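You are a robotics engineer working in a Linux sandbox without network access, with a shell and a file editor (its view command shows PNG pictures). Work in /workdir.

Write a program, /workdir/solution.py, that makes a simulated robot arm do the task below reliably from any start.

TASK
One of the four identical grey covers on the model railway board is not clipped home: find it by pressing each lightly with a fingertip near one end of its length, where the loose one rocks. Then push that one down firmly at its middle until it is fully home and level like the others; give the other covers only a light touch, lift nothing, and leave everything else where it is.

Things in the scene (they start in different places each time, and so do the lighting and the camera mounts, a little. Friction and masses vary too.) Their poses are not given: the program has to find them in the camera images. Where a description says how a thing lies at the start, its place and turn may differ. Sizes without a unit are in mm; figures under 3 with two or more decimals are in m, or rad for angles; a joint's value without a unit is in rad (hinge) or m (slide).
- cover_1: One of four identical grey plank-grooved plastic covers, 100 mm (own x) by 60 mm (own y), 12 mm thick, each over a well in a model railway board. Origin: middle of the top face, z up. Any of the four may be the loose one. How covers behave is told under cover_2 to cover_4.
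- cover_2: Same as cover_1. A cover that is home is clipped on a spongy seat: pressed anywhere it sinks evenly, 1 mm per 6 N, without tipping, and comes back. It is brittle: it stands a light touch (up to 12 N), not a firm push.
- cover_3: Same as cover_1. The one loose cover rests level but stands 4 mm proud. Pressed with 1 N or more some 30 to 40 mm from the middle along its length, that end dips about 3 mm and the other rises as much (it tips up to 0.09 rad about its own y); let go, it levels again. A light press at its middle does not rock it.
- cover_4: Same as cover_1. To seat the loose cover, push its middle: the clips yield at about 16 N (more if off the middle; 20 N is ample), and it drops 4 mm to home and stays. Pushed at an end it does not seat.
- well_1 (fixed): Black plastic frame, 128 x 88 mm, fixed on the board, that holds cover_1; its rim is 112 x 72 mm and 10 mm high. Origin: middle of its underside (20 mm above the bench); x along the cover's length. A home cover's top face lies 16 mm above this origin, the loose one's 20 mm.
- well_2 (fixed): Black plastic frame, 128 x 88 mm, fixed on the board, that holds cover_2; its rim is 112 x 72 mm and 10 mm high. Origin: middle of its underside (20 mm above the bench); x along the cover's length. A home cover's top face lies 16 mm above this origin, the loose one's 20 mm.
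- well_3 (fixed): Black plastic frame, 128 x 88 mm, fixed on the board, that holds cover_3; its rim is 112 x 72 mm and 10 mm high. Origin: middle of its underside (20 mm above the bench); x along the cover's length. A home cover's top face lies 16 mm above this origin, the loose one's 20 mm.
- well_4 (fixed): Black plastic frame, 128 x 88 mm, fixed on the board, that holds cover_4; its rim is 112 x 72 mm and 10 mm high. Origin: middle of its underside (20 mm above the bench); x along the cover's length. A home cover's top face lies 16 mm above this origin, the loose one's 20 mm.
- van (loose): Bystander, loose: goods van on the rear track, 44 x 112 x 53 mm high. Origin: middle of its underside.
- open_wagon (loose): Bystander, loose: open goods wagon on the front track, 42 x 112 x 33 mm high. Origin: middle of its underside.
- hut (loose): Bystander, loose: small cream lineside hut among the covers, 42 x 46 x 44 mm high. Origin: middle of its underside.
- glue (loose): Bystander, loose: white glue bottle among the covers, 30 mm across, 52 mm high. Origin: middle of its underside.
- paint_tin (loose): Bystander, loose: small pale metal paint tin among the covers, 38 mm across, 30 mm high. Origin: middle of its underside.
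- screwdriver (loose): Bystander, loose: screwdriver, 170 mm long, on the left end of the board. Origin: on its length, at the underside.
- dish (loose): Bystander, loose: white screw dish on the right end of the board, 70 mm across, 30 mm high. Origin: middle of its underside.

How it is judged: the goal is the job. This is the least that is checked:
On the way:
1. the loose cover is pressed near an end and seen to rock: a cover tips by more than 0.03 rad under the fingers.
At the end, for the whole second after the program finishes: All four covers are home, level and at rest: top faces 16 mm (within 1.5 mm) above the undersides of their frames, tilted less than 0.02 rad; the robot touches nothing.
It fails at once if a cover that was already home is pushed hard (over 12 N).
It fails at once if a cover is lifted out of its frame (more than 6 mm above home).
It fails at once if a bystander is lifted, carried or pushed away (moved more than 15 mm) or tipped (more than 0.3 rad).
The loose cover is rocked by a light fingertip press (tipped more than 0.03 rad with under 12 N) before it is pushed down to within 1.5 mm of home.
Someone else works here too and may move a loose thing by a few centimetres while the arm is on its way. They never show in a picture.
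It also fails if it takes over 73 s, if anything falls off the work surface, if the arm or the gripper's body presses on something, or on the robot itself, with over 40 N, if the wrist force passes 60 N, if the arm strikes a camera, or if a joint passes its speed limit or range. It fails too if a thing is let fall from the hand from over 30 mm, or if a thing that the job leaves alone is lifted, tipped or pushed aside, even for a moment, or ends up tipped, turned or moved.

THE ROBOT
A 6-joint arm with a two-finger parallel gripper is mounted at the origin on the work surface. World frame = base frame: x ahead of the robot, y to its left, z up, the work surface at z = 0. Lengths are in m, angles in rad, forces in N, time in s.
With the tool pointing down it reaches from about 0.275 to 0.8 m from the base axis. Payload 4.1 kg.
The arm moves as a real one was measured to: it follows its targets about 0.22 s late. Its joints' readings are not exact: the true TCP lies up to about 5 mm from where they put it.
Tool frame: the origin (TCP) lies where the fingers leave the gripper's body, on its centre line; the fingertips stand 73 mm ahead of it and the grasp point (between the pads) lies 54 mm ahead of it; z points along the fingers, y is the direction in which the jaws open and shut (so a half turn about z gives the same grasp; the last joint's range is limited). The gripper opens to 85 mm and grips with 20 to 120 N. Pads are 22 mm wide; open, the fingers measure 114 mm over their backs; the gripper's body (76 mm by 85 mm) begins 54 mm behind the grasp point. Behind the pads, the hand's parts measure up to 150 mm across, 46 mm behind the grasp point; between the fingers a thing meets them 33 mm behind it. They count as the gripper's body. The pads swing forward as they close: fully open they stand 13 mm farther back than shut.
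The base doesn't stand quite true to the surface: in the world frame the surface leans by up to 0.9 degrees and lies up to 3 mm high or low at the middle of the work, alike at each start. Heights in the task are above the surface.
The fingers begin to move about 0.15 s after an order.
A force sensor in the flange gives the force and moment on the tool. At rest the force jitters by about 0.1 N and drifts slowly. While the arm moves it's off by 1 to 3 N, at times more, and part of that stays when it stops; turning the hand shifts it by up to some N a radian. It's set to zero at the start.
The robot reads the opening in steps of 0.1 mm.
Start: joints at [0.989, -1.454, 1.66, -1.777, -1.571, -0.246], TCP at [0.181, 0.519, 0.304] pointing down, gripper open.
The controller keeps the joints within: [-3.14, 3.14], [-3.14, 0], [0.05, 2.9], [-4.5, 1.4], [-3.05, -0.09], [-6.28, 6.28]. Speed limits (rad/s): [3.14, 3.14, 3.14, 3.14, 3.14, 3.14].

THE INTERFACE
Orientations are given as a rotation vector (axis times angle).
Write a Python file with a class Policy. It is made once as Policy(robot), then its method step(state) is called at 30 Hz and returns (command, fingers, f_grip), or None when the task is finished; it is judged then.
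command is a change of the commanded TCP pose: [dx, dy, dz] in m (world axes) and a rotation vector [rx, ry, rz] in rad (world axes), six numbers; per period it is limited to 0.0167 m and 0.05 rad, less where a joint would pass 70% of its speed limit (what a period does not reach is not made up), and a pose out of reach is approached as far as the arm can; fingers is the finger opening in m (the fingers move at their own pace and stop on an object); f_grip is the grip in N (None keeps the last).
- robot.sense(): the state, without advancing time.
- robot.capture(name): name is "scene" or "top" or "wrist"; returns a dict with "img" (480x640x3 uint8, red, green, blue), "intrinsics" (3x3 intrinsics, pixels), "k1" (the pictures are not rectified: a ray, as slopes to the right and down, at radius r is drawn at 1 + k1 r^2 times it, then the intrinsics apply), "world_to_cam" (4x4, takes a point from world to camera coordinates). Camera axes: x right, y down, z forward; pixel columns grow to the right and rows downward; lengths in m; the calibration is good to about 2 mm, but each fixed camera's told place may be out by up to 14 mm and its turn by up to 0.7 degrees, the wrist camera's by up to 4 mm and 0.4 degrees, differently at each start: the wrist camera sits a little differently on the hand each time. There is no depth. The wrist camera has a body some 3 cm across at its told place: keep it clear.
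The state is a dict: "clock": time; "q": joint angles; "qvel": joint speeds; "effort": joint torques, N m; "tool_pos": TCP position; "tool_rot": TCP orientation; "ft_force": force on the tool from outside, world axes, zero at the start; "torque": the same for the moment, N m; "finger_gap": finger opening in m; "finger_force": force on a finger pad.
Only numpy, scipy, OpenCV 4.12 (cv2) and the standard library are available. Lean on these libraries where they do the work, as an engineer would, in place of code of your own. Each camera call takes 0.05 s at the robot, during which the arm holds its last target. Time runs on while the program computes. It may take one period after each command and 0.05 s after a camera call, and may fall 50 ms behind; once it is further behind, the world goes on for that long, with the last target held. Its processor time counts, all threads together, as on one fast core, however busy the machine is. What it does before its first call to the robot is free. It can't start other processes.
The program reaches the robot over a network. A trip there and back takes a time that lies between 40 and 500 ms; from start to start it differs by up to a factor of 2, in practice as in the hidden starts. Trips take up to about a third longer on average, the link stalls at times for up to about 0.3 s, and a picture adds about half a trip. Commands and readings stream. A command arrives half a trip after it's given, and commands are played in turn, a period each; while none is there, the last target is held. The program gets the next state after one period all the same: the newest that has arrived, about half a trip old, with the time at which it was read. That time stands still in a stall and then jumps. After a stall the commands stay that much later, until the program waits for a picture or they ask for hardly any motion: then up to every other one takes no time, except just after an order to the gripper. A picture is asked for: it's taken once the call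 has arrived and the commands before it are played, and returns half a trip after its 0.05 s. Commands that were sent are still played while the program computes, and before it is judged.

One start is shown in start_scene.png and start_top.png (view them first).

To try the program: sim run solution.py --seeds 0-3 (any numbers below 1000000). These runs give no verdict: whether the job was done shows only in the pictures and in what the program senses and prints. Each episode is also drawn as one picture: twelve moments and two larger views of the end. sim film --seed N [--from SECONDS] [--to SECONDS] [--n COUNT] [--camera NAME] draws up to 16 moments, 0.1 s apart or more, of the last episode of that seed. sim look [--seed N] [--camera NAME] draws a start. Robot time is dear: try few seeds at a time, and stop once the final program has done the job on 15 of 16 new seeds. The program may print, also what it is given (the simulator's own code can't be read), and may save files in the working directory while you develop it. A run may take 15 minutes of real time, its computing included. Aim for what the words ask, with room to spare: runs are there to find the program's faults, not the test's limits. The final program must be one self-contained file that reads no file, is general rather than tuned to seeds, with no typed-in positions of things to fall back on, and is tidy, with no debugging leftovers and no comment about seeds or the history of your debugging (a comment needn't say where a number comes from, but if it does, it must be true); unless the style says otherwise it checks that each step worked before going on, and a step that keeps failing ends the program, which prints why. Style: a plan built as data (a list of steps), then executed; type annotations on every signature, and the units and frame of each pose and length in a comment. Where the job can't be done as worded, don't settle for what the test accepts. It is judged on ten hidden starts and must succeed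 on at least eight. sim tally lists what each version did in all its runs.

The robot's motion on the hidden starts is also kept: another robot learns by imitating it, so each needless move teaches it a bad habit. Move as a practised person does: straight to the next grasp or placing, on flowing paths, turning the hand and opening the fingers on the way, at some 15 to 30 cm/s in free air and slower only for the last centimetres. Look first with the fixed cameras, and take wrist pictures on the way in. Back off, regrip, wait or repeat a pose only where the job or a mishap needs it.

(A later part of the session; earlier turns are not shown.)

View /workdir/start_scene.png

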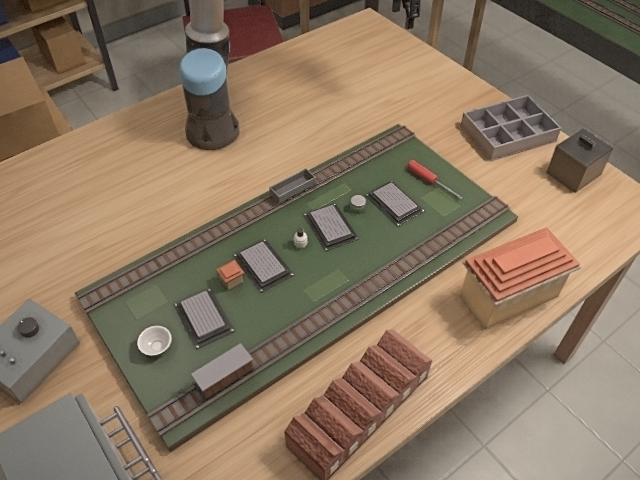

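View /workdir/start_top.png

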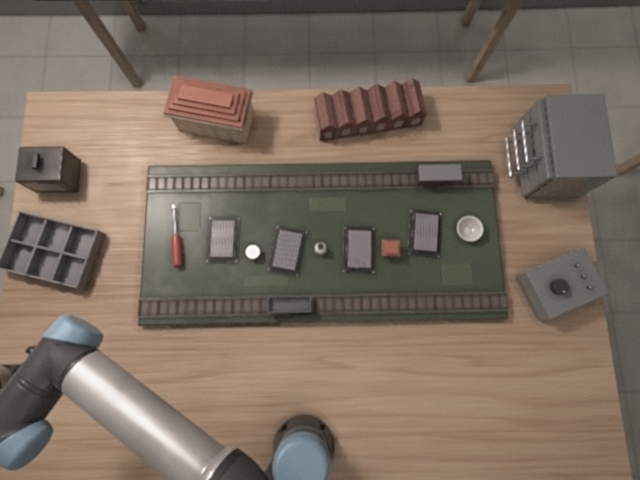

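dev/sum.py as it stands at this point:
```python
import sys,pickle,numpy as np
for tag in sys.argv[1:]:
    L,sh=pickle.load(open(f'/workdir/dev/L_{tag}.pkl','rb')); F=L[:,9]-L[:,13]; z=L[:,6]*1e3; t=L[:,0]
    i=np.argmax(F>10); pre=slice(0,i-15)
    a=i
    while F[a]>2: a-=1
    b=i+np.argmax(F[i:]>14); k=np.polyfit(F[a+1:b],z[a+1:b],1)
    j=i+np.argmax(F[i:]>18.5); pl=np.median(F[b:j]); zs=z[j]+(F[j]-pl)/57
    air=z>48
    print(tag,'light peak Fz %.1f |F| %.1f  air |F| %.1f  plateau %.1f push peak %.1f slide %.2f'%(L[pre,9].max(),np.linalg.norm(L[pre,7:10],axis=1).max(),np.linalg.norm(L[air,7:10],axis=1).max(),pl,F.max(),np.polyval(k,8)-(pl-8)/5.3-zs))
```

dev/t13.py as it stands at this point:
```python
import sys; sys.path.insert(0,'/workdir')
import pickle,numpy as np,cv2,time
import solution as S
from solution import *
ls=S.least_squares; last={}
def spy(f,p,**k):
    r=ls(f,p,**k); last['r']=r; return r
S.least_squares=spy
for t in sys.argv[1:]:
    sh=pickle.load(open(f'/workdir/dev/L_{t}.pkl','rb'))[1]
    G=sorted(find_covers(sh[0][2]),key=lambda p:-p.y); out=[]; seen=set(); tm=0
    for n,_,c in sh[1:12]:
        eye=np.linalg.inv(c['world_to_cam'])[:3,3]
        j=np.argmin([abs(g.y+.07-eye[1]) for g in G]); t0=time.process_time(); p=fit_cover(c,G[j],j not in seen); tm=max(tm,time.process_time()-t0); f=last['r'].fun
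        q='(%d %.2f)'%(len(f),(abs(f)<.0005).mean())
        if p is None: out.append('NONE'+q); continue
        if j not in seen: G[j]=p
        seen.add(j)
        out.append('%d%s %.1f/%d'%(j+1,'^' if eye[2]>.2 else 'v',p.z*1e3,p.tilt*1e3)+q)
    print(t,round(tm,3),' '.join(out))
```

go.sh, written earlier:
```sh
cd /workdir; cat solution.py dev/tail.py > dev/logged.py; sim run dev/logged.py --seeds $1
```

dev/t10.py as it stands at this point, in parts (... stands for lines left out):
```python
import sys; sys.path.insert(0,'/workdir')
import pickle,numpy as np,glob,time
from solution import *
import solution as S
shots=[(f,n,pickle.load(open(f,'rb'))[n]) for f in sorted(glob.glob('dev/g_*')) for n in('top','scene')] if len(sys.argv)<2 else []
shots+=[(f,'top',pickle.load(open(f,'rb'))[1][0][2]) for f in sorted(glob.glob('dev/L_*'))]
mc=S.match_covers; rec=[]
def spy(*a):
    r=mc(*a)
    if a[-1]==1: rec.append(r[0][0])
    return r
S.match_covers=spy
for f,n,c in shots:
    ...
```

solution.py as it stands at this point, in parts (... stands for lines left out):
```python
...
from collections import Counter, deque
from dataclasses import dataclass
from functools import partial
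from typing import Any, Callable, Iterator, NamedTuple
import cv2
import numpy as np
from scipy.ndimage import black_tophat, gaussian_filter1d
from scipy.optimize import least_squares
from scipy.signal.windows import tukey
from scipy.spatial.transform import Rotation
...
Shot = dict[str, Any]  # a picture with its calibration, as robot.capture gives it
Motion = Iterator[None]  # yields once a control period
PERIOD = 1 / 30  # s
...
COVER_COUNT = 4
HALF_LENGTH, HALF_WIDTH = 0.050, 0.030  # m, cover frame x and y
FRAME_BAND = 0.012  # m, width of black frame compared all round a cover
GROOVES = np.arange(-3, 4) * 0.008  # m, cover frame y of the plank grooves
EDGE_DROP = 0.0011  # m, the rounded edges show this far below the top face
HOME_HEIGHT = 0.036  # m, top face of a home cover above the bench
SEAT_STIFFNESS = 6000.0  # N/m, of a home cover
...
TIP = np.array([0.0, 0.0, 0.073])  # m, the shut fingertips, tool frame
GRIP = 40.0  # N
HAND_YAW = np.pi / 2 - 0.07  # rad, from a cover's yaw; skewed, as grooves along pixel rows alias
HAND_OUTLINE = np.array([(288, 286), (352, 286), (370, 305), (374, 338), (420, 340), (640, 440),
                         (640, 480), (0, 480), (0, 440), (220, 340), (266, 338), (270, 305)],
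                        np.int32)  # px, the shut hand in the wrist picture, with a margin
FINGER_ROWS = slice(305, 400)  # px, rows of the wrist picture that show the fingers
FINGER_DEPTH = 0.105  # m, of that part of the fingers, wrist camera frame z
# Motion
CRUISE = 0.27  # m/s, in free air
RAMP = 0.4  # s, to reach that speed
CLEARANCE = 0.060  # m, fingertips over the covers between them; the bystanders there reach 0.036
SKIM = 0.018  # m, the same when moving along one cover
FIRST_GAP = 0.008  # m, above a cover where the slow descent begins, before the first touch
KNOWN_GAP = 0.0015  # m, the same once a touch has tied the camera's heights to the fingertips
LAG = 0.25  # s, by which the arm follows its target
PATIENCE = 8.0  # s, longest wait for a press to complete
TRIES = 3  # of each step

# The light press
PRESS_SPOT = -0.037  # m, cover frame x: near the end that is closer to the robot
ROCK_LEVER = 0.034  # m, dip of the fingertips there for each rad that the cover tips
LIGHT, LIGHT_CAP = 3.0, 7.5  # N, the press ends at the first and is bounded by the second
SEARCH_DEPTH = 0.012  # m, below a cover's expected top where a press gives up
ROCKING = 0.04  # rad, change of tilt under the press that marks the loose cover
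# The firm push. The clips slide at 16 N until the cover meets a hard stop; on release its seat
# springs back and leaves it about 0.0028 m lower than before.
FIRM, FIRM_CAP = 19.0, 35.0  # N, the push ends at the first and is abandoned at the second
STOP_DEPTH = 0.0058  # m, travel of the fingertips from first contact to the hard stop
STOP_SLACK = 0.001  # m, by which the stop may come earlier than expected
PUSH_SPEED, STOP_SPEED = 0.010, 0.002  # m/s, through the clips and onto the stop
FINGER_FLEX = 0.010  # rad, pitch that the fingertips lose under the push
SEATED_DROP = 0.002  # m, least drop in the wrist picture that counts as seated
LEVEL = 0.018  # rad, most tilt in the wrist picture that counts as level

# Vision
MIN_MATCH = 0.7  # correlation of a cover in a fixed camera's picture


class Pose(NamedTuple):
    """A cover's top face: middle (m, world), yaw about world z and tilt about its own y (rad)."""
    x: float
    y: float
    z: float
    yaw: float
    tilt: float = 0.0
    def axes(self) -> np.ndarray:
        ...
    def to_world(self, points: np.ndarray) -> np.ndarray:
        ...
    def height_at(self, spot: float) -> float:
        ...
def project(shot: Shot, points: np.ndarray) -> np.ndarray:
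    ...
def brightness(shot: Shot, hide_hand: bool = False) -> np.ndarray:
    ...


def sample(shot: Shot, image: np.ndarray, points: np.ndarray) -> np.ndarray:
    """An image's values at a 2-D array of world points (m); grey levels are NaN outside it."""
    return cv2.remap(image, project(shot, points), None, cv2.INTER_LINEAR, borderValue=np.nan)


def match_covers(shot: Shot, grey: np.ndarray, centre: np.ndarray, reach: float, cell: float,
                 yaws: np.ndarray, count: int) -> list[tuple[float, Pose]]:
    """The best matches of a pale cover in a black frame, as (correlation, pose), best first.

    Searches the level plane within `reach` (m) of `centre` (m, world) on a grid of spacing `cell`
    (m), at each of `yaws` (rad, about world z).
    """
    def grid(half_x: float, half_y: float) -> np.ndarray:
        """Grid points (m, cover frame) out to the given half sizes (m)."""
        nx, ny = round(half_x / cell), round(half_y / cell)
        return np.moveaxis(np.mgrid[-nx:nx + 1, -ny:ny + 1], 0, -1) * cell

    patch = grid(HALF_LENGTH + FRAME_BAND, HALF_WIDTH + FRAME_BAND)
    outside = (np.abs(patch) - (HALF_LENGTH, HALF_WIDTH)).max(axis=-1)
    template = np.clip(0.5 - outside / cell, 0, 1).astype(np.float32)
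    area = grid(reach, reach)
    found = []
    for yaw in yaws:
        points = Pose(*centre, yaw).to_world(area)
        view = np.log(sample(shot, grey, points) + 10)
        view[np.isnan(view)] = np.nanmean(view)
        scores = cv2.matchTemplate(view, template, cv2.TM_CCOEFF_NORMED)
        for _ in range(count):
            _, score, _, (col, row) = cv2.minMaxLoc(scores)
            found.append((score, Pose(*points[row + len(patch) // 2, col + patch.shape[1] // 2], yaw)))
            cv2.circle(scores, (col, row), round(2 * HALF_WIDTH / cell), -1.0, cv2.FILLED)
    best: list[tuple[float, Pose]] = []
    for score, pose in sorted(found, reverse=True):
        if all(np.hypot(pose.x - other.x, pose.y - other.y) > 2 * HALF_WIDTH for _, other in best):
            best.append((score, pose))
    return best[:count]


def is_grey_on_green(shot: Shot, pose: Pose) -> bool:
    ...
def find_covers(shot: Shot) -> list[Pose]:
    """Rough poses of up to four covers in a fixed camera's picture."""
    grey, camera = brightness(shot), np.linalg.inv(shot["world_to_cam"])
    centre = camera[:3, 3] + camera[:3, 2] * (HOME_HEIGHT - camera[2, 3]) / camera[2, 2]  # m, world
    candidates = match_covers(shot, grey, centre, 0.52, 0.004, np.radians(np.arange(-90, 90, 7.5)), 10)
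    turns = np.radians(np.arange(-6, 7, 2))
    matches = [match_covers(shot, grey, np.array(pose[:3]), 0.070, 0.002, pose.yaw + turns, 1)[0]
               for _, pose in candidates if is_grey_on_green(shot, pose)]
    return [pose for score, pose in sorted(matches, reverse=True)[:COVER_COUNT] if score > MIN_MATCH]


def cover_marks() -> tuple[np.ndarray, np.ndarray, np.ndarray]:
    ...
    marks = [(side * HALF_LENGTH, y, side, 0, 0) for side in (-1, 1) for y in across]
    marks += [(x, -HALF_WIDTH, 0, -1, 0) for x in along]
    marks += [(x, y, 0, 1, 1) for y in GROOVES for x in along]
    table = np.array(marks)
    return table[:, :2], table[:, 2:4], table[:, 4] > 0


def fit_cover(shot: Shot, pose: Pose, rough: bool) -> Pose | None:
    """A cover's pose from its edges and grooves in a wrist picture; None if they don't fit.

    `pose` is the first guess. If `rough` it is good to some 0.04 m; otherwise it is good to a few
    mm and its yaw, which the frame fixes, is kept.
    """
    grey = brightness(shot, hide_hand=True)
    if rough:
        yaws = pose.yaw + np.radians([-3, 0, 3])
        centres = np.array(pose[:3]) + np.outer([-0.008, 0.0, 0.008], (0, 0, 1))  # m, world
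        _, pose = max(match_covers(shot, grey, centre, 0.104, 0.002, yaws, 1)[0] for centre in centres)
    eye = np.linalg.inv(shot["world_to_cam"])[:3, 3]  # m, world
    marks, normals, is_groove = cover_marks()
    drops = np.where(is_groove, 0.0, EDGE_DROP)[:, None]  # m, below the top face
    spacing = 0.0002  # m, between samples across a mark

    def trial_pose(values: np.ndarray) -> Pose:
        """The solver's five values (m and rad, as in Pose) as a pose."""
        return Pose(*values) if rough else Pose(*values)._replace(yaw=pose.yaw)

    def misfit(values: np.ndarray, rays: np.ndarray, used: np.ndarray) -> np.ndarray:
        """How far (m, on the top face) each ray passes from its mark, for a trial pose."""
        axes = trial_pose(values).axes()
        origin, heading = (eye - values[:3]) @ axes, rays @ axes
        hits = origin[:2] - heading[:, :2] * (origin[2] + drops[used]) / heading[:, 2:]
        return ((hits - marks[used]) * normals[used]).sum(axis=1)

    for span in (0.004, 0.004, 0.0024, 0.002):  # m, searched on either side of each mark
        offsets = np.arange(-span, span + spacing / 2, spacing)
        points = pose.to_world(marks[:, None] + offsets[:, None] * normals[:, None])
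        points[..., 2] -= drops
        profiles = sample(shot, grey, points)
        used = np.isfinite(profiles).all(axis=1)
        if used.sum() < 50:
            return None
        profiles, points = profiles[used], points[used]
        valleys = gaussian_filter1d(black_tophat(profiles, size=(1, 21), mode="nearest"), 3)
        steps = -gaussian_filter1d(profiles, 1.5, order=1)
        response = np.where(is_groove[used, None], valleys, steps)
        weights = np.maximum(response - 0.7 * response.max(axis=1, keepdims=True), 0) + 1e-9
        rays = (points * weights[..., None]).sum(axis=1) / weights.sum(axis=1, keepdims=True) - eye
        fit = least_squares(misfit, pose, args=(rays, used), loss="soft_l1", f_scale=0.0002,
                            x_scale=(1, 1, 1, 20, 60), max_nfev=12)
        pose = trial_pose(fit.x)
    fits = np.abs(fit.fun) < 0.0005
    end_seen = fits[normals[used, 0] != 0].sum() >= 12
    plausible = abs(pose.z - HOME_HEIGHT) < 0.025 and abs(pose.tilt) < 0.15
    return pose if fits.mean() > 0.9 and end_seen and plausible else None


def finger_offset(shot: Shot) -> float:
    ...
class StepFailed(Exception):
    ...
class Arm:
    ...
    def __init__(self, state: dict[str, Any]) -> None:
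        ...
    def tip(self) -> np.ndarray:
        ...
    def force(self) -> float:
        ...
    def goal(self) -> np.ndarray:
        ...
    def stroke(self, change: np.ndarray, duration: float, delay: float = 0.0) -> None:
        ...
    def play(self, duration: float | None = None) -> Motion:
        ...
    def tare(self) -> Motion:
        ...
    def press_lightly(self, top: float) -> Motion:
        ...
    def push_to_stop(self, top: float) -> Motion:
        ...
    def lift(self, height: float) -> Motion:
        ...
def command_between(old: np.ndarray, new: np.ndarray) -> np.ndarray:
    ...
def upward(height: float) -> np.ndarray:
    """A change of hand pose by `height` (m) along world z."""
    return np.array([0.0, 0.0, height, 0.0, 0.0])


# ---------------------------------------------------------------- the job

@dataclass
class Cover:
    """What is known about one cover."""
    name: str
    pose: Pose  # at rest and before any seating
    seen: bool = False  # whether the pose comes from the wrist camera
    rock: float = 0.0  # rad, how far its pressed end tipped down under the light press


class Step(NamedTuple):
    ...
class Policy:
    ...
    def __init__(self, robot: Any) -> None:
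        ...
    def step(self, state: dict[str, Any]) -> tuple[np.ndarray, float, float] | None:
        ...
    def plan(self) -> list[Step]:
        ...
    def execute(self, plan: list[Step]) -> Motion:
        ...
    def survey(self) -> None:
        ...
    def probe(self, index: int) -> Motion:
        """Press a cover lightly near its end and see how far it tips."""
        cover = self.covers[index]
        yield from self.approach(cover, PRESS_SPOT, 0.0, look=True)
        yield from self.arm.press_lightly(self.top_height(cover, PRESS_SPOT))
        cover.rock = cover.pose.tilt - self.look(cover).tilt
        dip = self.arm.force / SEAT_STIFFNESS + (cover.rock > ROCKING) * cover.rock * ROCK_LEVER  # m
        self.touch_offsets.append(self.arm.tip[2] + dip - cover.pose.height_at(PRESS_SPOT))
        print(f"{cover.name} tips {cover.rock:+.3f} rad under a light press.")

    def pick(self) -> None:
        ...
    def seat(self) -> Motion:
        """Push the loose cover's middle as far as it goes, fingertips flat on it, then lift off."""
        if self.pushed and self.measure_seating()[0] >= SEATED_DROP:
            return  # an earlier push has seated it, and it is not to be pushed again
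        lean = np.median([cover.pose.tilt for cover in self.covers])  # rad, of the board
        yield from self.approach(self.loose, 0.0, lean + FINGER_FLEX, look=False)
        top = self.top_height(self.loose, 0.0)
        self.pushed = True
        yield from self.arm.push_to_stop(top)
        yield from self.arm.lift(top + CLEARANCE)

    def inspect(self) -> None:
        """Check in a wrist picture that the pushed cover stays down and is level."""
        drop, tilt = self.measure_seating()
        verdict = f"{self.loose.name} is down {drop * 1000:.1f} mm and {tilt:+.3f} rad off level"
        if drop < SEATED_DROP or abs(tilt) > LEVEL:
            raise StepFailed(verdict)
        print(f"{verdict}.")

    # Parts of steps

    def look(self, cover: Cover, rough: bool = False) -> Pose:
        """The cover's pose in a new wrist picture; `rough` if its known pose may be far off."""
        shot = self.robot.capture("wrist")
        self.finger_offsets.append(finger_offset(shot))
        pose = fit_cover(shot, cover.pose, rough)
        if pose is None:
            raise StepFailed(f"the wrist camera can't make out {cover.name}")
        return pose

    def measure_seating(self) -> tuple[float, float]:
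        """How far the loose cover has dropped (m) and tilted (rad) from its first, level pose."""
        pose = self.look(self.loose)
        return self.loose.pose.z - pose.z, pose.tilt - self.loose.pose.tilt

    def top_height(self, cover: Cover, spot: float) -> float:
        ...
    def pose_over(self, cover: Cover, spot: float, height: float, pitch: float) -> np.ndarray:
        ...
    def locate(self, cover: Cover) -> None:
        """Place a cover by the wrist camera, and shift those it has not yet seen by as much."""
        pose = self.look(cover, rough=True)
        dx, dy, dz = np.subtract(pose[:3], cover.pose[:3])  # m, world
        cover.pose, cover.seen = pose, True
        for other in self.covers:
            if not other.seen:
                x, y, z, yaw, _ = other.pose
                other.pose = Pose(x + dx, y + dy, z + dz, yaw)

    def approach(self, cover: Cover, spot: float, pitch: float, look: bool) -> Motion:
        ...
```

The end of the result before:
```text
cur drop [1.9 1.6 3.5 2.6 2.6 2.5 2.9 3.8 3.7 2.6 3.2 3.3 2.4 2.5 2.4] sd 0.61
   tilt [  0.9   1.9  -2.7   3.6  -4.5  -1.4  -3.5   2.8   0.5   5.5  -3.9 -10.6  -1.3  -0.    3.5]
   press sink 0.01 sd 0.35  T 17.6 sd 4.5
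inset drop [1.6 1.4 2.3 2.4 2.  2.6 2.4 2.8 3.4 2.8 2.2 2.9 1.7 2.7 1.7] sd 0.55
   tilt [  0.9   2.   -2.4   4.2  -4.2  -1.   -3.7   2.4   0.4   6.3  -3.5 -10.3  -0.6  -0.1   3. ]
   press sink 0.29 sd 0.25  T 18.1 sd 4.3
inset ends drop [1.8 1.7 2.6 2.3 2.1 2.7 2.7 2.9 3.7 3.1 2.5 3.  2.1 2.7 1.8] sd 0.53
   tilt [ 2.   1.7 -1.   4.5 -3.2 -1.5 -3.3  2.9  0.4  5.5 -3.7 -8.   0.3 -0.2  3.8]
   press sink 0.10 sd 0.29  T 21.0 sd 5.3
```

```bash
cd /workdir; python3 - <<'E'
s=open('solution.py').read()
def rep(a,b):
    global s
    assert a in s,a
    s=s.replace(a,b)
rep("SEATED_DROP = 0.002  # m, least drop in the wrist picture that counts as seated","SEATED_DROP = 0.0012  # m, least pictured drop (good to about 0.001) of a cover that stayed down")
rep('''{self.loose.name} is down {drop * 1000:.1f} mm and {tilt:+.3f} rad off level"''','''{self.loose.name} looks {drop * 1000:.1f} mm lower and {tilt:+.3f} rad off level"''')
rep("return  # an earlier push has seated it, and it is not to be pushed again","return  # it is down already and is not to be pushed again")
open('solution.py','w').write(s)
E
bash dev/go.sh 300-307 > dev/outA.txt; grep -vE "drawn|log|peaks" dev/outA.txt;  python3 dev/sum.py $(awk '/^    log/{print $2}' dev/outA.txt)
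```

```text
seed 300: ran (21.64 s, 0.1 s of it while the program computed)
  printed:
    cover 1 tips -0.000 rad under a light press.
    cover 2 tips +0.000 rad under a light press.
    cover 3 tips -0.000 rad under a light press.
    cover 4 tips +0.091 rad under a light press.
    cover 4 looks 2.4 mm lower and +0.001 rad off level.
    Done.
    off [0.6 0.6 0.4 1. ] fing [1.5 1.5 1.5 1.5 1.5 1.5 1.5 1.5 1.5]
seed 301: ran (20.9 s, 0.11 s of it while the program computed)
  printed:
    cover 1 tips +0.001 rad under a light press.
    cover 2 tips +0.091 rad under a light press.
    Could not press cover 3 near its end: the wrist camera can't make out cover 3.
    cover 3 tips +0.008 rad under a light press.
    Could not press cover 4 near its end: the wrist camera can't make out cover 4.
    Could not press cover 4 near its end: the wrist camera can't make out cover 4.
    Could not press cover 4 near its end: the wrist camera can't make out cover 4.
    Giving up after 3 tries.
    off [1.3 1.4 1.9] fing [-0.8 -0.8 -0.8 -0.8 -0.8 -0.8 -0.8 -0.7 -0.8 -0.7]
seed 302: ran (22.56 s, 0.18 s of it while the program computed)
  printed:
    cover 1 tips +0.089 rad under a light press.
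    cover 2 tips +0.002 rad under a light press.
    cover 3 tips +0.000 rad under a light press.
    cover 4 tips -0.000 rad under a light press.
    cover 1 looks 2.5 mm lower and -0.002 rad off level.
    Done.
    off [1.5 1.4 1.4 0.7] fing [-0.2 -0.  -0.  -0.  -0.  -0.  -0.  -0.  -0.2]
seed 303: ran (22.41 s, 0.15 s of it while the program computed)
  printed:
    cover 1 tips +0.002 rad under a light press.
    cover 2 tips -0.001 rad under a light press.
    cover 3 tips +0.089 rad under a light press.
    cover 4 tips -0.000 rad under a light press.
    Could not check that it is down and level: cover 3 looks 1.0 mm lower and -0.000 rad off level.
    cover 3 looks 1.6 mm lower and -0.001 rad off level.
    Done.
    off [1.6 1.8 2.1 2.1] fing [2.6 2.6 1.9 2.2 2.3 2.3 2.2 2.2 1.7 1.7 1.7]
seed 304: ran (18.17 s, 0.1 s of it while the program computed)
  printed:
    cover 1 tips +0.093 rad under a light press.
    Could not press cover 2 near its end: the wrist camera can't make out cover 2.
    Could not press cover 2 near its end: the wrist camera can't make out cover 2.
    Could not press cover 2 near its end: the wrist camera can't make out cover 2.
    Giving up after 3 tries.
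    off [2.7] fing [-1.9 -1.7 -2.1 -2.1 -2.1 -2.1 -2.1 -2.1]
seed 305: ran (21.47 s, 0.06 s of it while the program computed)
  printed:
    cover 1 tips +0.001 rad under a light press.
    cover 2 tips +0.002 rad under a light press.
    cover 3 tips +0.087 rad under a light press.
    cover 4 tips +0.002 rad under a light press.
    cover 3 looks 3.0 mm lower and -0.002 rad off level.
    Done.
    off [2.9 2.5 2.7 2.7] fing [0.9 0.8 0.9 0.8 0.8 0.8 0.8 0.8 0.8]
seed 306: ran (23.58 s, 0.18 s of it while the program computed)
  printed:
    cover 1 tips +0.088 rad under a light press.
    cover 2 tips -0.000 rad under a light press.
    cover 3 tips +0.001 rad under a light press.
    cover 4 tips +0.002 rad under a light press.
    cover 1 looks 2.8 mm lower and +0.001 rad off level.
    Done.
    off [2.1 2.2 2.  1.8] fing [0.9 0.9 0.9 0.9 0.9 0.9 0.9 0.9 0.9]
seed 307: ran (20.85 s, 0.09 s of it while the program computed)
  printed:
    cover 1 tips +0.001 rad under a light press.
    cover 2 tips +0.002 rad under a light press.
    cover 3 tips -0.001 rad under a light press.
    cover 4 tips +0.091 rad under a light press.
    cover 4 looks 4.0 mm lower and -0.002 rad off level.
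    Done.
    off [1.6 1.3 2.2 2.4] fing [3.5 3.5 3.5 3.7 4.2 4.2 3.5 3.5 3.5]
8 run
206789 light peak Fz 5.6 |F| 6.1  air |F| 1.9  plateau 15.3 push peak 23.0 slide 2.84
Traceback (most recent call last):
  File "/workdir/dev/sum.py", line 7, in <module>
    b=i+np.argmax(F[i:]>14); k=np.polyfit(F[a+1:b],z[a+1:b],1)
                               ~~~~~~~~~~^^^^^^^^^^^^^^^^^^^^^
TypeError: expected non-empty vector for x
```

```bash
cd /workdir; T=($(awk '/^    log/{print $2}' dev/outA.txt)); echo ${T[@]}; python3 dev/t13.py ${T[1]} ${T[4]} ${T[3]} ${T[7]}
python3 - ${T[1]} ${T[4]} ${T[3]} <<'E'
import pickle,cv2,numpy as np,sys
a,b,c=sys.argv[1:]
ims=[pickle.load(open(f'/workdir/dev/L_{t}.pkl','rb'))[1][i][2]['img'][160:390,210:560] for t,i in((a,5),(a,8),(a,10),(b,3),(b,4),(b,8),(c,5),(c,6),(c,9))]
ims=[cv2.resize(i,None,fx=1.85,fy=1.85) for i in ims]
cv2.imwrite('/workdir/dev/a.png',np.vstack([np.hstack(ims[i:i+3]) for i in(0,3,6)])[...,::-1])
E
```

View /workdir/dev/a.png

```text
206789 222408 129079 663502 696538 749086 641446 162787
222408 0.053 1^ 32.6/25(204 1.00) 1v 32.7/23(132 1.00) 2^ 35.0/44(161 0.98) 2v 35.2/-46(132 0.98) NONE(197 0.47) NONE(188 0.44) NONE(173 0.58) NONE(193 0.64) NONE(196 0.66) NONE(197 0.68)
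696538 0.038 1^ 35.4/20(165 1.00) 1v 35.3/-72(130 0.99) 2^ 30.1/20(178 0.99) NONE(133 0.89) 2v 30.4/23(157 0.92) NONE(133 0.89) 2v 30.5/24(157 0.94) NONE(133 0.89)
663502 0.037 1^ 34.2/22(172 1.00) 1v 34.7/20(138 1.00) 2^ 32.7/15(178 1.00) 2v 33.2/16(138 1.00) 3^ 35.7/17(170 1.00) 3v 36.3/-71(136 1.00) 4^ 29.2/7(178 1.00) 4v 29.8/7(138 1.00) 3^ 34.7/17(181 1.00) 3^ 34.2/16(181 1.00) 3^ 34.2/16(181 1.00)
162787 0.041 1^ 32.4/17(159 1.00) 1v 32.5/16(138 0.98) 2^ 31.3/31(178 1.00) 2v 31.5/30(138 0.98) 3^ 29.5/17(176 0.99) 3v 29.8/17(138 0.98) 4^ 31.6/25(175 1.00) 4v 32.0/-65(139 0.98) 4^ 27.6/23(180 0.96)
```

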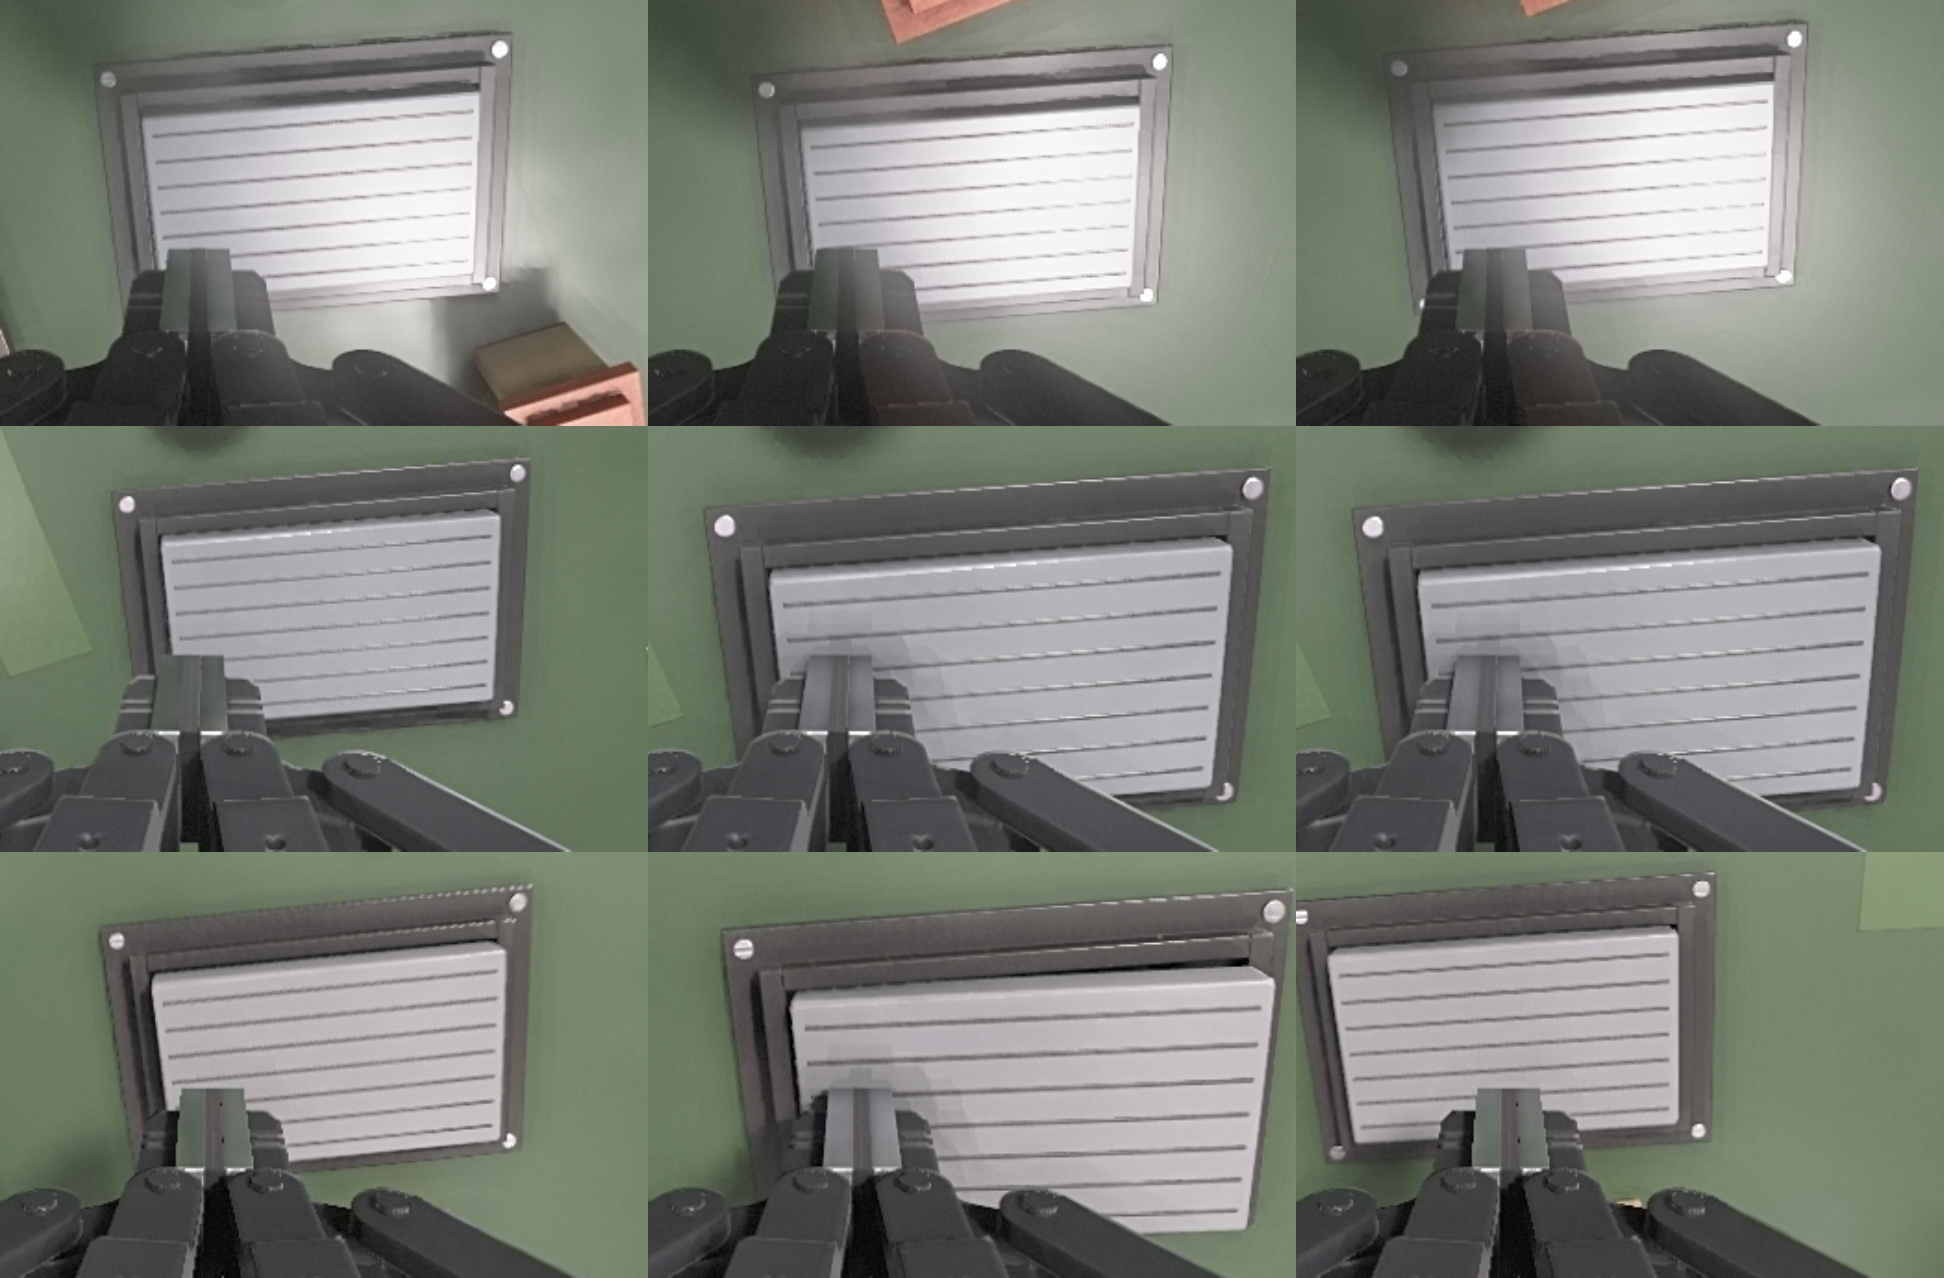

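```bash
cd /workdir; python3 - <<'E'
s=open('solution.py').read()
def rep(a,b):
    global s
    assert a in s,a
    s=s.replace(a,b)
rep('''def match_covers(''','''def high_pass(image: np.ndarray) -> np.ndarray:
    """An image less its local mean, which takes out glare and soft shadows; 0 where it is NaN."""
    known = np.isfinite(image)
    total, weight = (cv2.GaussianBlur(np.float32(layer), (0, 0), 2.0)
                     for layer in (np.where(known, image, 0), known))
    return np.where(known, image - total / np.maximum(weight, 1e-6), 0).astype(np.float32)


def match_covers(''')
rep("template = np.clip(0.5 - outside / cell, 0, 1).astype(np.float32)","template = high_pass(np.clip(0.5 - outside / cell, 0, 1))")
rep('''        view = np.log(sample(shot, grey, points) + 10)
        view[np.isnan(view)] = np.nanmean(view)
''','''        view = high_pass(np.log(sample(shot, grey, points) + 10))
''')
a=s.index("def fit_cover"); b=s.index('    eye = np.linalg.inv(shot["world_to_cam"])[:3, 3]')
s=s[:a]+'''def search_cover(shot: Shot, near: Pose) -> Pose | None:
    """The pose of the cover within some 0.04 m of `near` in a wrist picture; None if none fits."""
    grey = brightness(shot, hide_hand=True)
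    yaws = near.yaw + np.radians([-3, 0, 3])
    centres = np.array(near[:3]) + np.outer([-0.008, 0.0, 0.008], (0, 0, 1))  # m, world
    guesses = [match_covers(shot, grey, centre, 0.104, 0.002, yaws, 1)[0] for centre in centres]
    fits = (fit_cover(shot, guess, keep_yaw=False) for _, guess in sorted(guesses, reverse=True))
    return next((pose for pose in fits if pose is not None), None)


def fit_cover(shot: Shot, pose: Pose, keep_yaw: bool = True) -> Pose | None:
    """A cover's pose from its edges and grooves in a wrist picture; None if they don't fit.

    `pose` is the first guess, good to a few mm. Keeping its yaw, which the cover's frame fixes,
    makes changes of tilt more exact.
    """
    grey = brightness(shot, hide_hand=True)
'''+s[b:]
rep("Pose(*values) if rough else Pose(*values)._replace(yaw=pose.yaw)","Pose(*values)._replace(yaw=pose.yaw) if keep_yaw else Pose(*values)")
rep("fits.mean() > 0.9","fits.mean() > MIN_FIT")
rep("in a fixed camera's picture\n\n","in a fixed camera's picture\nMIN_FIT = 0.78  # share of a cover's visible edge and groove points that must fit in a wrist picture\n\n")
rep('''    def look(self, cover: Cover, rough: bool = False) -> Pose:
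        """The cover's pose in a new wrist picture; `rough` if its known pose may be far off."""''','''    def look(self, cover: Cover, method: Callable[[Shot, Pose], Pose | None] = fit_cover) -> Pose:
        """The cover's pose in a new wrist picture, found by `method` from its known pose."""''')
rep("fit_cover(shot, cover.pose, rough)","method(shot, cover.pose)")
rep("self.look(cover, rough=True)","self.look(cover, search_cover)")
open('solution.py','w').write(s)
E
cat > dev/t16.py <<'E'
import sys; sys.path.insert(0,'/workdir')
import pickle,numpy as np,cv2,time,glob
import solution as S
from multiprocessing import Pool
np.set_printoptions(precision=2,suppress=True,linewidth=200)
ls=S.least_squares; last={}
def spy(f,p,**k):
    r=ls(f,p,**k); last['r']=r; last['n']=last.get('n',0)+1; return r
S.least_squares=spy
mc=S.match_covers; rec=[]
def spy2(*a):
    r=mc(*a)
    if a[-1]==1: rec.append(r[0][0])
    return r
S.match_covers=spy2
S.MIN_MATCH=0.3
def ev(f):
    sh=pickle.load(open(f,'rb'))[1]; rec.clear(); t=time.process_time(); G=sorted(S.find_covers(sh[0][2]),key=lambda p:-p.y); t=time.process_time()-t; sc=np.array(sorted(rec)[::-1][:6])
    rng=np.random.default_rng(0); seen={}; fails=0; spread=0; q=[]; extra=0; n=0; rocks=[];tm=0
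    for _,_,c in sh[1:11]:
        eye=np.linalg.inv(c['world_to_cam'])[:3,3]; j=np.argmin([abs(g.y+.07-eye[1]) for g in G])
        if eye[2]>.192:
            R=[]
            for dz in(-.009,0,.009):
                last['n']=0; g=S.Pose(*(np.r_[G[j][:2],.032,G[j].yaw]+np.r_[rng.uniform(-.012,.012,2),dz,rng.uniform(-.03,.03)])); t0=time.process_time(); p=S.search_cover(c,g); tm=max(tm,time.process_time()-t0); n+=1; extra+=last['n']>4
                if p is None: fails+=1
                else: R.append(p); q.append((abs(last['r'].fun)<.0005).mean())
            if R: spread=max(spread,np.ptp(np.array(R)[:,:3],axis=0).max()); seen.setdefault(j,R[0])
        elif j in seen:
            p=S.fit_cover(c,seen[j]); n+=1
            if p is None: fails+=1
            else: q.append((abs(last['r'].fun)<.0005).mean()); rocks.append(round((seen[j].tilt-p.tilt)*1e3))
    return '%s top %s %.2fs n %d fail %d extra %d spread %.1f minq %.2f t %.2f %s'%(f[6:12],sc,t,n,fails,extra,spread*1e3,min(q),tm,rocks)
with Pool(4) as P: print('\n'.join(P.map(ev,sorted(glob.glob('dev/L_*')))))
E
OMP_NUM_THREADS=1 python3 dev/t16.py; sed -i 's/^mc=S.match/S.MIN_MATCH=.3; mc=S.match/' dev/t10.py; python3 dev/t10.py | grep scene
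```

```text
129079 top [0.77 0.73 0.73 0.73] 0.32s n 19 fail 0 extra 0 spread 0.0 minq 0.99 t 0.05 [89, 2, 0, -1]
144417 top [0.69 0.67 0.66 0.61] 0.26s n 19 fail 0 extra 0 spread 0.0 minq 0.96 t 0.04 [2, 1, 90, 1]
162787 top [0.75 0.72 0.68 0.63] 0.32s n 19 fail 0 extra 0 spread 0.0 minq 0.96 t 0.05 [1, 2, -1, 91]
206789 top [0.7  0.7  0.69 0.65] 0.28s n 19 fail 0 extra 0 spread 0.0 minq 1.00 t 0.04 [0, 0, 0, 91]
214899 top [0.68 0.68 0.63 0.55 0.5 ] 0.32s n 19 fail 1 extra 1 spread 0.0 minq 0.99 t 0.13 [2, 92, -1, 2]
222408 top [0.74 0.7  0.7  0.63] 0.29s n 24 fail 1 extra 1 spread 0.0 minq 0.96 t 0.14 [1, 91, 6]
233692 top [0.69 0.65 0.57 0.55] 0.28s n 22 fail 0 extra 0 spread 0.0 minq 1.00 t 0.04 [90, 0, 3, -2]
241880 top [0.73 0.68 0.67 0.67] 0.24s n 22 fail 0 extra 0 spread 0.0 minq 1.00 t 0.03 [-1, 86, 0, 1]
279728 top [0.73 0.68 0.66 0.62] 0.18s n 22 fail 1 extra 1 spread 0.0 minq 0.95 t 0.07 [0, 4, 2, 89]
314302 top [0.71 0.68 0.65 0.63] 0.18s n 19 fail 0 extra 0 spread 0.0 minq 1.00 t 0.02 [1, 1, 91, 5]
353821 top [0.59 0.58 0.58 0.57] 0.28s n 19 fail 0 extra 0 spread 0.0 minq 0.94 t 0.04 [101, 1, -1, -1]
354018 top [0.7  0.69 0.68 0.67] 0.28s n 22 fail 0 extra 0 spread 0.0 minq 1.00 t 0.04 [91, 1, 2, 3]
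427492 top [0.63 0.62 0.62 0.57] 0.28s n 20 fail 0 extra 0 spread 0.0 minq 1.00 t 0.04 [1, 3, 91, -2, 26]
435534 top [0.72 0.7  0.69 0.66] 0.28s n 22 fail 0 extra 0 spread 0.0 minq 0.97 t 0.04 [0, 2, 3, 97]
507878 top [0.7  0.68 0.67 0.64] 0.30s n 19 fail 0 extra 0 spread 0.0 minq 0.98 t 0.04 [93, 1, 2, 2]
522415 top [0.71 0.71 0.68 0.68] 0.30s n 19 fail 0 extra 0 spread 0.0 minq 0.99 t 0.04 [5, 3, 92, 1]
535332 top [0.78 0.73 0.69 0.69 0.45] 0.19s n 16 fail 1 extra 0 spread 0.0 minq 0.99 t 0.03 [1, 90, -1, -1, 13, 0]
577880 top [0.74 0.71 0.7  0.62] 0.22s n 20 fail 0 extra 0 spread 0.0 minq 1.00 t 0.03 [3, 3, 88, 2, 22]
641446 top [0.72 0.69 0.63 0.62] 0.20s n 19 fail 0 extra 0 spread 0.0 minq 0.95 t 0.03 [88, 0, 1, 2]
663502 top [0.73 0.7  0.68 0.66 0.35] 0.20s n 22 fail 0 extra 0 spread 0.0 minq 1.00 t 0.03 [2, -1, 89, 0]
696538 top [0.7  0.68 0.67 0.62] 0.28s n 16 fail 0 extra 0 spread 0.0 minq 0.89 t 0.04 [93, 1, 1, 0]
702560 top [0.69 0.65 0.61 0.6 ] 0.30s n 22 fail 0 extra 0 spread 0.0 minq 1.00 t 0.04 [5, 3, 2, 89]
749086 top [0.69 0.67 0.66 0.6 ] 0.19s n 19 fail 0 extra 0 spread 0.0 minq 0.99 t 0.04 [1, 2, 87, 2]
788585 top [0.68 0.68 0.64 0.62] 0.27s n 22 fail 0 extra 0 spread 0.0 minq 1.00 t 0.04 [2, 2, 84, 1]
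808897 top [0.75 0.69 0.66 0.61] 0.30s n 19 fail 0 extra 0 spread 0.0 minq 0.99 t 0.04 [1, 93, 2, 1]
848065 top [0.71 0.7  0.68 0.67] 0.29s n 22 fail 0 extra 0 spread 0.0 minq 0.98 t 0.04 [3, 4, -3, 87]
854731 top [0.73 0.72 0.68 0.64] 0.19s n 19 fail 0 extra 0 spread 0.0 minq 0.99 t 0.03 [1, 2, 1, 87]
873650 top [0.66 0.59 0.58 0.58 0.38] 0.20s n 19 fail 0 extra 0 spread 0.0 minq 0.98 t 0.04 [86, 0, 1, 2]
dev/g_0.pkl scene 4 [0.61 0.61 0.54 0.54] [0.88 0.9  0.56 0.65] 0.31
dev/g_1.pkl scene 3 [0.57 0.49 0.48] [0.83 0.33 0.75] 0.3
dev/g_2.pkl scene 4 [0.65 0.64 0.64 0.57 0.54] [0.75 0.85 0.94 0.98] 0.3
dev/g_3.pkl scene 4 [0.71 0.67 0.67 0.67] [0.92 0.94 0.96 0.88] 0.3
dev/g_4.pkl scene 4 [0.71 0.65 0.65 0.54 0.49] [0.9  0.85 0.94 0.94] 0.28
dev/g_5.pkl scene 4 [0.69 0.55 0.52 0.5  0.45] [0.92 0.81 0.52 0.85] 0.31
dev/g_6.pkl scene 4 [0.69 0.66 0.61 0.54] [0.73 0.94 0.52 0.33] 0.3
dev/g_7.pkl scene 4 [0.67 0.67 0.63 0.6  0.51] [0.88 0.88 0.94 0.98] 0.29
```

```bash
cd /workdir; python3 - <<'E'
s=open('solution.py').read()
def rep(a,b):
    global s
    assert a in s,a
    s=s.replace(a,b)
a=s.index("def high_pass"); b=s.index("def match_covers")
s=s[:a]+'''def high_pass(image: np.ndarray, size: int) -> np.ndarray:
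    """An image less its mean over `size` (px), which takes out glare; 0 where it is NaN."""
    known = np.isfinite(image)
    total, weight = (cv2.blur(np.float32(layer), (size, size))
                     for layer in (np.where(known, image, 0), known))
    return np.where(known, image - total / np.maximum(weight, 1e-6), 0).astype(np.float32)


'''+s[b:]
rep("yaws: np.ndarray, count: int)","yaws: np.ndarray, count: int = 1, detail: float = 0.2)")
rep('''at each of `yaws` (rad, about world z).
''','''at each of `yaws` (rad, about world z). Shading coarser than `detail` (m) is ignored.
''')
rep("    template = high_pass(np.clip(0.5 - outside / cell, 0, 1))","    size = round(detail / cell) | 1  # px, odd\n    template = high_pass(np.clip(0.5 - outside / cell, 0, 1), size)")
rep("points) + 10))\n","points) + 10), size)\n")
rep("pose.yaw + turns, 1)[0]","pose.yaw + turns)[0]")
rep('''    guesses = [match_covers(shot, grey, centre, 0.104, 0.002, yaws, 1)[0] for centre in centres]''','''    guesses = [match_covers(shot, grey, centre, 0.110, 0.002, yaws, detail=0.018)[0]
               for centre in centres]''')
rep("np.radians([-3, 0, 3])","np.radians([-5, -2.5, 0, 2.5, 5])")
rep("within some 0.04 m","within some 0.045 m")
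open('solution.py','w').write(s)
E
sed -i 's/def spy2(\*a):/def spy2(*a,**k):/; s/r=mc(\*a)/r=mc(*a,**k)/; s/if a\[-1\]==1: rec/if len(r)==1: rec/' dev/t16.py; sed -i 's/def spy(\*a):/def spy(*a,**k):/; s/if a\[-1\]==1: rec/if len(r)==1: rec/' dev/t10.py
OMP_NUM_THREADS=1 python3 dev/t16.py;  python3 dev/t10.py | grep scene
```

```text
129079 top [0.96 0.96 0.95 0.94] 0.27s n 19 fail 0 extra 0 spread 0.0 minq 0.99 t 0.05 [89, 2, 0, -1]
144417 top [0.93 0.92 0.92 0.92] 0.25s n 19 fail 0 extra 0 spread 0.0 minq 0.96 t 0.05 [2, 1, 89, 1]
162787 top [0.94 0.94 0.91 0.87] 0.28s n 19 fail 0 extra 0 spread 0.0 minq 0.96 t 0.05 [1, 2, -1, 91]
206789 top [0.96 0.96 0.95 0.94] 0.28s n 19 fail 0 extra 0 spread 0.0 minq 1.00 t 0.05 [0, 0, 0, 91]
214899 top [0.93 0.93 0.92 0.91] 0.29s n 19 fail 0 extra 0 spread 0.0 minq 0.99 t 0.05 [2, 92, -1, 2]
222408 top [0.95 0.94 0.94 0.93] 0.29s n 24 fail 0 extra 0 spread 0.0 minq 0.96 t 0.05 [1, 91, 6]
233692 top [0.94 0.94 0.93 0.93] 0.29s n 22 fail 0 extra 0 spread 0.0 minq 1.00 t 0.06 [90, 0, 3, -2]
241880 top [0.96 0.94 0.94 0.94 0.62] 0.29s n 22 fail 0 extra 0 spread 0.0 minq 1.00 t 0.05 [-1, 86, 0, 1]
279728 top [0.95 0.94 0.93 0.89] 0.26s n 22 fail 1 extra 1 spread 0.0 minq 0.95 t 0.08 [0, 4, 2, 89]
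314302 top [0.95 0.94 0.93 0.93] 0.17s n 19 fail 0 extra 0 spread 0.0 minq 1.00 t 0.03 [1, 1, 91, 5]
353821 top [0.92 0.92 0.92 0.88] 0.28s n 19 fail 0 extra 0 spread 0.0 minq 0.94 t 0.05 [101, 1, -1, -1]
354018 top [0.94 0.91 0.91 0.88] 0.27s n 22 fail 0 extra 0 spread 0.0 minq 1.00 t 0.05 [91, 1, 2, 3]
427492 top [0.92 0.92 0.91 0.9 ] 0.27s n 20 fail 0 extra 0 spread 0.0 minq 1.00 t 0.05 [1, 3, 91, -2, 26]
435534 top [0.94 0.93 0.92 0.91] 0.25s n 22 fail 0 extra 0 spread 0.0 minq 0.97 t 0.03 [0, 2, 3, 97]
507878 top [0.94 0.93 0.91 0.9 ] 0.27s n 19 fail 0 extra 0 spread 0.0 minq 0.98 t 0.05 [93, 2, 2, 2]
522415 top [0.94 0.92 0.9  0.89 0.64] 0.26s n 19 fail 0 extra 0 spread 0.0 minq 0.99 t 0.03 [5, 3, 92, 1]
535332 top [0.95 0.95 0.94 0.93] 0.18s n 16 fail 1 extra 0 spread 0.0 minq 0.99 t 0.03 [1, 90, -1, -1, 13, 0]
577880 top [0.96 0.94 0.93 0.92] 0.16s n 20 fail 0 extra 0 spread 0.0 minq 1.00 t 0.03 [3, 3, 88, 2, 22]
641446 top [0.93 0.93 0.91 0.88] 0.16s n 19 fail 0 extra 0 spread 0.0 minq 0.95 t 0.03 [88, 0, 1, 2]
663502 top [0.95 0.94 0.93 0.92] 0.15s n 22 fail 0 extra 0 spread 0.0 minq 1.00 t 0.03 [2, -1, 89, 0]
696538 top [0.93 0.93 0.91 0.87 0.65] 0.16s n 16 fail 0 extra 0 spread 0.0 minq 0.89 t 0.03 [93, 0, 1, 0]
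702560 top [0.95 0.95 0.94 0.94] 0.16s n 22 fail 0 extra 0 spread 0.0 minq 1.00 t 0.03 [5, 3, 2, 89]
749086 top [0.94 0.94 0.94 0.92] 0.16s n 19 fail 0 extra 0 spread 0.0 minq 0.99 t 0.03 [1, 2, 87, 2]
788585 top [0.94 0.93 0.93 0.91] 0.16s n 22 fail 0 extra 0 spread 0.0 minq 1.00 t 0.03 [2, 2, 84, 1]
808897 top [0.95 0.95 0.92 0.92] 0.16s n 19 fail 0 extra 0 spread 0.0 minq 0.99 t 0.03 [1, 93, 2, 1]
848065 top [0.95 0.94 0.94 0.91 0.63] 0.16s n 22 fail 0 extra 0 spread 0.0 minq 0.98 t 0.03 [3, 4, -3, 87]
854731 top [0.95 0.95 0.95 0.93] 0.15s n 19 fail 0 extra 0 spread 0.0 minq 0.99 t 0.03 [1, 2, 1, 87]
873650 top [0.93 0.93 0.92 0.87 0.64] 0.18s n 19 fail 0 extra 0 spread 0.0 minq 0.98 t 0.03 [86, 0, 1, 2]
dev/g_0.pkl scene 4 [0.87 0.83 0.8  0.65 0.6 ] [0.9  0.88 0.5  0.65] 0.19
dev/g_1.pkl scene 3 [0.81 0.7  0.65] [0.83 0.71 0.33] 0.18
dev/g_2.pkl scene 4 [0.89 0.87 0.87 0.84 0.62] [0.94 1.   0.85 0.73] 0.19
dev/g_3.pkl scene 4 [0.89 0.88 0.87 0.85 0.67] [0.92 0.94 0.88 0.96] 0.19
dev/g_4.pkl scene 4 [0.9  0.88 0.87 0.8  0.64] [0.9  0.85 0.94 0.94] 0.19
dev/g_5.pkl scene 4 [0.86 0.84 0.75 0.71 0.64 0.63] [0.83 0.92 0.85 0.88] 0.2
dev/g_6.pkl scene 4 [0.89 0.88 0.83 0.79] [0.73 0.9  0.52 0.31] 0.18
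dev/g_7.pkl scene 4 [0.89 0.88 0.87 0.84 0.63] [0.88 0.88 0.94 0.98] 0.2
```

```bash
cd /workdir; python3 - <<'E'
s=open('solution.py').read()
def rep(a,b):
    global s
    assert a in s,a
    s=s.replace(a,b)
rep('''    rock: float = 0.0  # rad, how far its pressed end tipped down under the light press
''','''    rock: float = 0.0  # rad, how far its pressed end tipped down under the light press
    pressed_z: float = 0.0  # m, world z of its middle under that press, pictured with the hand still
''')
rep('''        cover.rock = cover.pose.tilt - self.look(cover).tilt
''','''        pressed = self.look(cover)
        cover.rock, cover.pressed_z = cover.pose.tilt - pressed.tilt, pressed.z
''')
rep("return self.loose.pose.z - pose.z,","return self.loose.pressed_z - pose.z,")
rep('''has dropped (m) and tilted (rad) from its first, level pose."""''','''has dropped (m), and its tilt (rad) from its first, level pose."""''')
rep("LAG = 0.25  # s, by which the arm follows its target","LAG = 0.35  # s, for the arm to catch up with its target")
rep("least pictured drop (good to about 0.001) of a cover that stayed down","least pictured drop, a rough measure, of a cover that stayed down")
open('solution.py','w').write(s)
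E
bash dev/go.sh 400-407 > dev/outA.txt; grep -vE "drawn|log|peaks|printed" dev/outA.txt;  python3 dev/sum.py $(awk '/^    log/{print $2}' dev/outA.txt)
```

```text
seed 400: ran (31.02 s, 0.11 s of it while the program computed)
    cover 1 tips +0.002 rad under a light press.
    cover 2 tips +0.085 rad under a light press.
    cover 3 tips -0.002 rad under a light press.
    cover 4 tips +0.003 rad under a light press.
    Could not check that it is down and level: cover 2 looks 0.8 mm lower and +0.001 rad off level.
    Could not check that it is down and level: cover 2 looks 0.7 mm lower and +0.001 rad off level.
    Could not check that it is down and level: cover 2 looks 0.8 mm lower and +0.001 rad off level.
    Giving up after 3 tries.
    off [0.5 3.5 0.9 1.2] fing [1.1 1.1 1.2 1.2 1.1 1.1 1.2 1.1 1.2 1.2 1.2 1.2 1.2]
seed 401: ran (23.74 s, 0.08 s of it while the program computed)
    cover 1 tips +0.085 rad under a light press.
    cover 2 tips +0.005 rad under a light press.
    cover 3 tips +0.004 rad under a light press.
    cover 4 tips +0.001 rad under a light press.
    cover 1 looks 3.1 mm lower and +0.000 rad off level.
    Done.
    off [-0.3 -1.1 -0.5 -0.3] fing [-0.7 -0.7 -0.7 -0.7 -0.7 -0.7 -0.7 -0.7 -0.7]
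seed 402: ran (20.15 s, 0.12 s of it while the program computed)
    cover 1 tips -0.000 rad under a light press.
    cover 2 tips +0.000 rad under a light press.
    cover 3 tips -0.000 rad under a light press.
    cover 4 tips +0.088 rad under a light press.
    cover 4 looks 2.7 mm lower and -0.001 rad off level.
    Done.
    off [4.7 4.7 4.1 4.7] fing [0.2 0.2 0.1 0.1 0.1 0.2 0.1 0.1 0.1]
seed 403: ran (23.3 s, 0.12 s of it while the program computed)
    cover 1 tips +0.094 rad under a light press.
    cover 2 tips +0.001 rad under a light press.
    cover 3 tips +0.001 rad under a light press.
    cover 4 tips +0.000 rad under a light press.
    cover 1 looks 2.6 mm lower and -0.001 rad off level.
    Done.
    off [1.6 2.8 2.  2.7] fing [2.2 2.2 2.2 2.2 2.2 2.  2.2 2.2 2.2]
seed 404: ran (21.33 s, 0.12 s of it while the program computed)
    cover 1 tips -0.000 rad under a light press.
    cover 2 tips -0.000 rad under a light press.
    cover 3 tips +0.086 rad under a light press.
    cover 4 tips -0.001 rad under a light press.
    cover 3 looks 2.6 mm lower and -0.000 rad off level.
    Done.
    off [0.7 1.  0.7 0.6] fing [2.7 2.8 3.1 2.7 2.7 2.7 3.2 3.1 2.7]
seed 405: ran (23.54 s, 0.05 s of it while the program computed)
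    cover 1 tips +0.093 rad under a light press.
    cover 2 tips +0.004 rad under a light press.
    cover 3 tips +0.001 rad under a light press.
    cover 4 tips +0.003 rad under a light press.
    cover 1 looks 2.3 mm lower and -0.002 rad off level.
    Done.
    off [1.  0.3 0.2 0.9] fing [0.9 0.9 0.9 0.9 0.9 0.9 1.1 1.1 0.9]
seed 406: ran (22.34 s, 0.11 s of it while the program computed)
    cover 1 tips +0.090 rad under a light press.
    cover 2 tips +0.006 rad under a light press.
    cover 3 tips -0.001 rad under a light press.
    cover 4 tips -0.001 rad under a light press.
    cover 1 looks 2.2 mm lower and -0.000 rad off level.
    Done.
    off [3.7 3.7 3.  3.2] fing [1.7 1.7 1.6 1.6 1.7 1.7 1.7 1.7 1.7]
seed 407: ran (23.93 s, 0.13 s of it while the program computed)
    cover 1 tips +0.089 rad under a light press.
    cover 2 tips -0.001 rad under a light press.
    cover 3 tips +0.000 rad under a light press.
    cover 4 tips -0.000 rad under a light press.
    cover 1 looks 2.4 mm lower and -0.001 rad off level.
    Done.
    off [-0.4  0.7 -0.5 -0.5] fing [-0.8 -0.8 -0.8 -0.8 -0.8 -0.8 -0.8 -0.8 -0.8]
8 run
933330 light peak Fz 5.5 |F| 6.0  air |F| 4.1  plateau 16.1 push peak 27.4 slide 2.50
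906980 light peak Fz 5.3 |F| 6.5  air |F| 3.2  plateau 16.0 push peak 23.3 slide 2.47
052332 light peak Fz 5.5 |F| 6.0  air |F| 2.5  plateau 16.0 push peak 21.9 slide 2.82
910243 light peak Fz 5.4 |F| 6.2  air |F| 3.9  plateau 15.6 push peak 23.1 slide 2.81
860634 light peak Fz 5.2 |F| 5.6  air |F| 2.7  plateau 15.5 push peak 24.5 slide 2.64
545295 light peak Fz 5.1 |F| 6.1  air |F| 3.6  plateau 15.8 push peak 23.1 slide 2.79
708947 light peak Fz 5.6 |F| 6.2  air |F| 2.8  plateau 15.5 push peak 25.9 slide 2.71
442131 light peak Fz 5.6 |F| 5.7  air |F| 3.1  plateau 15.3 push peak 23.8 slide 2.75
```

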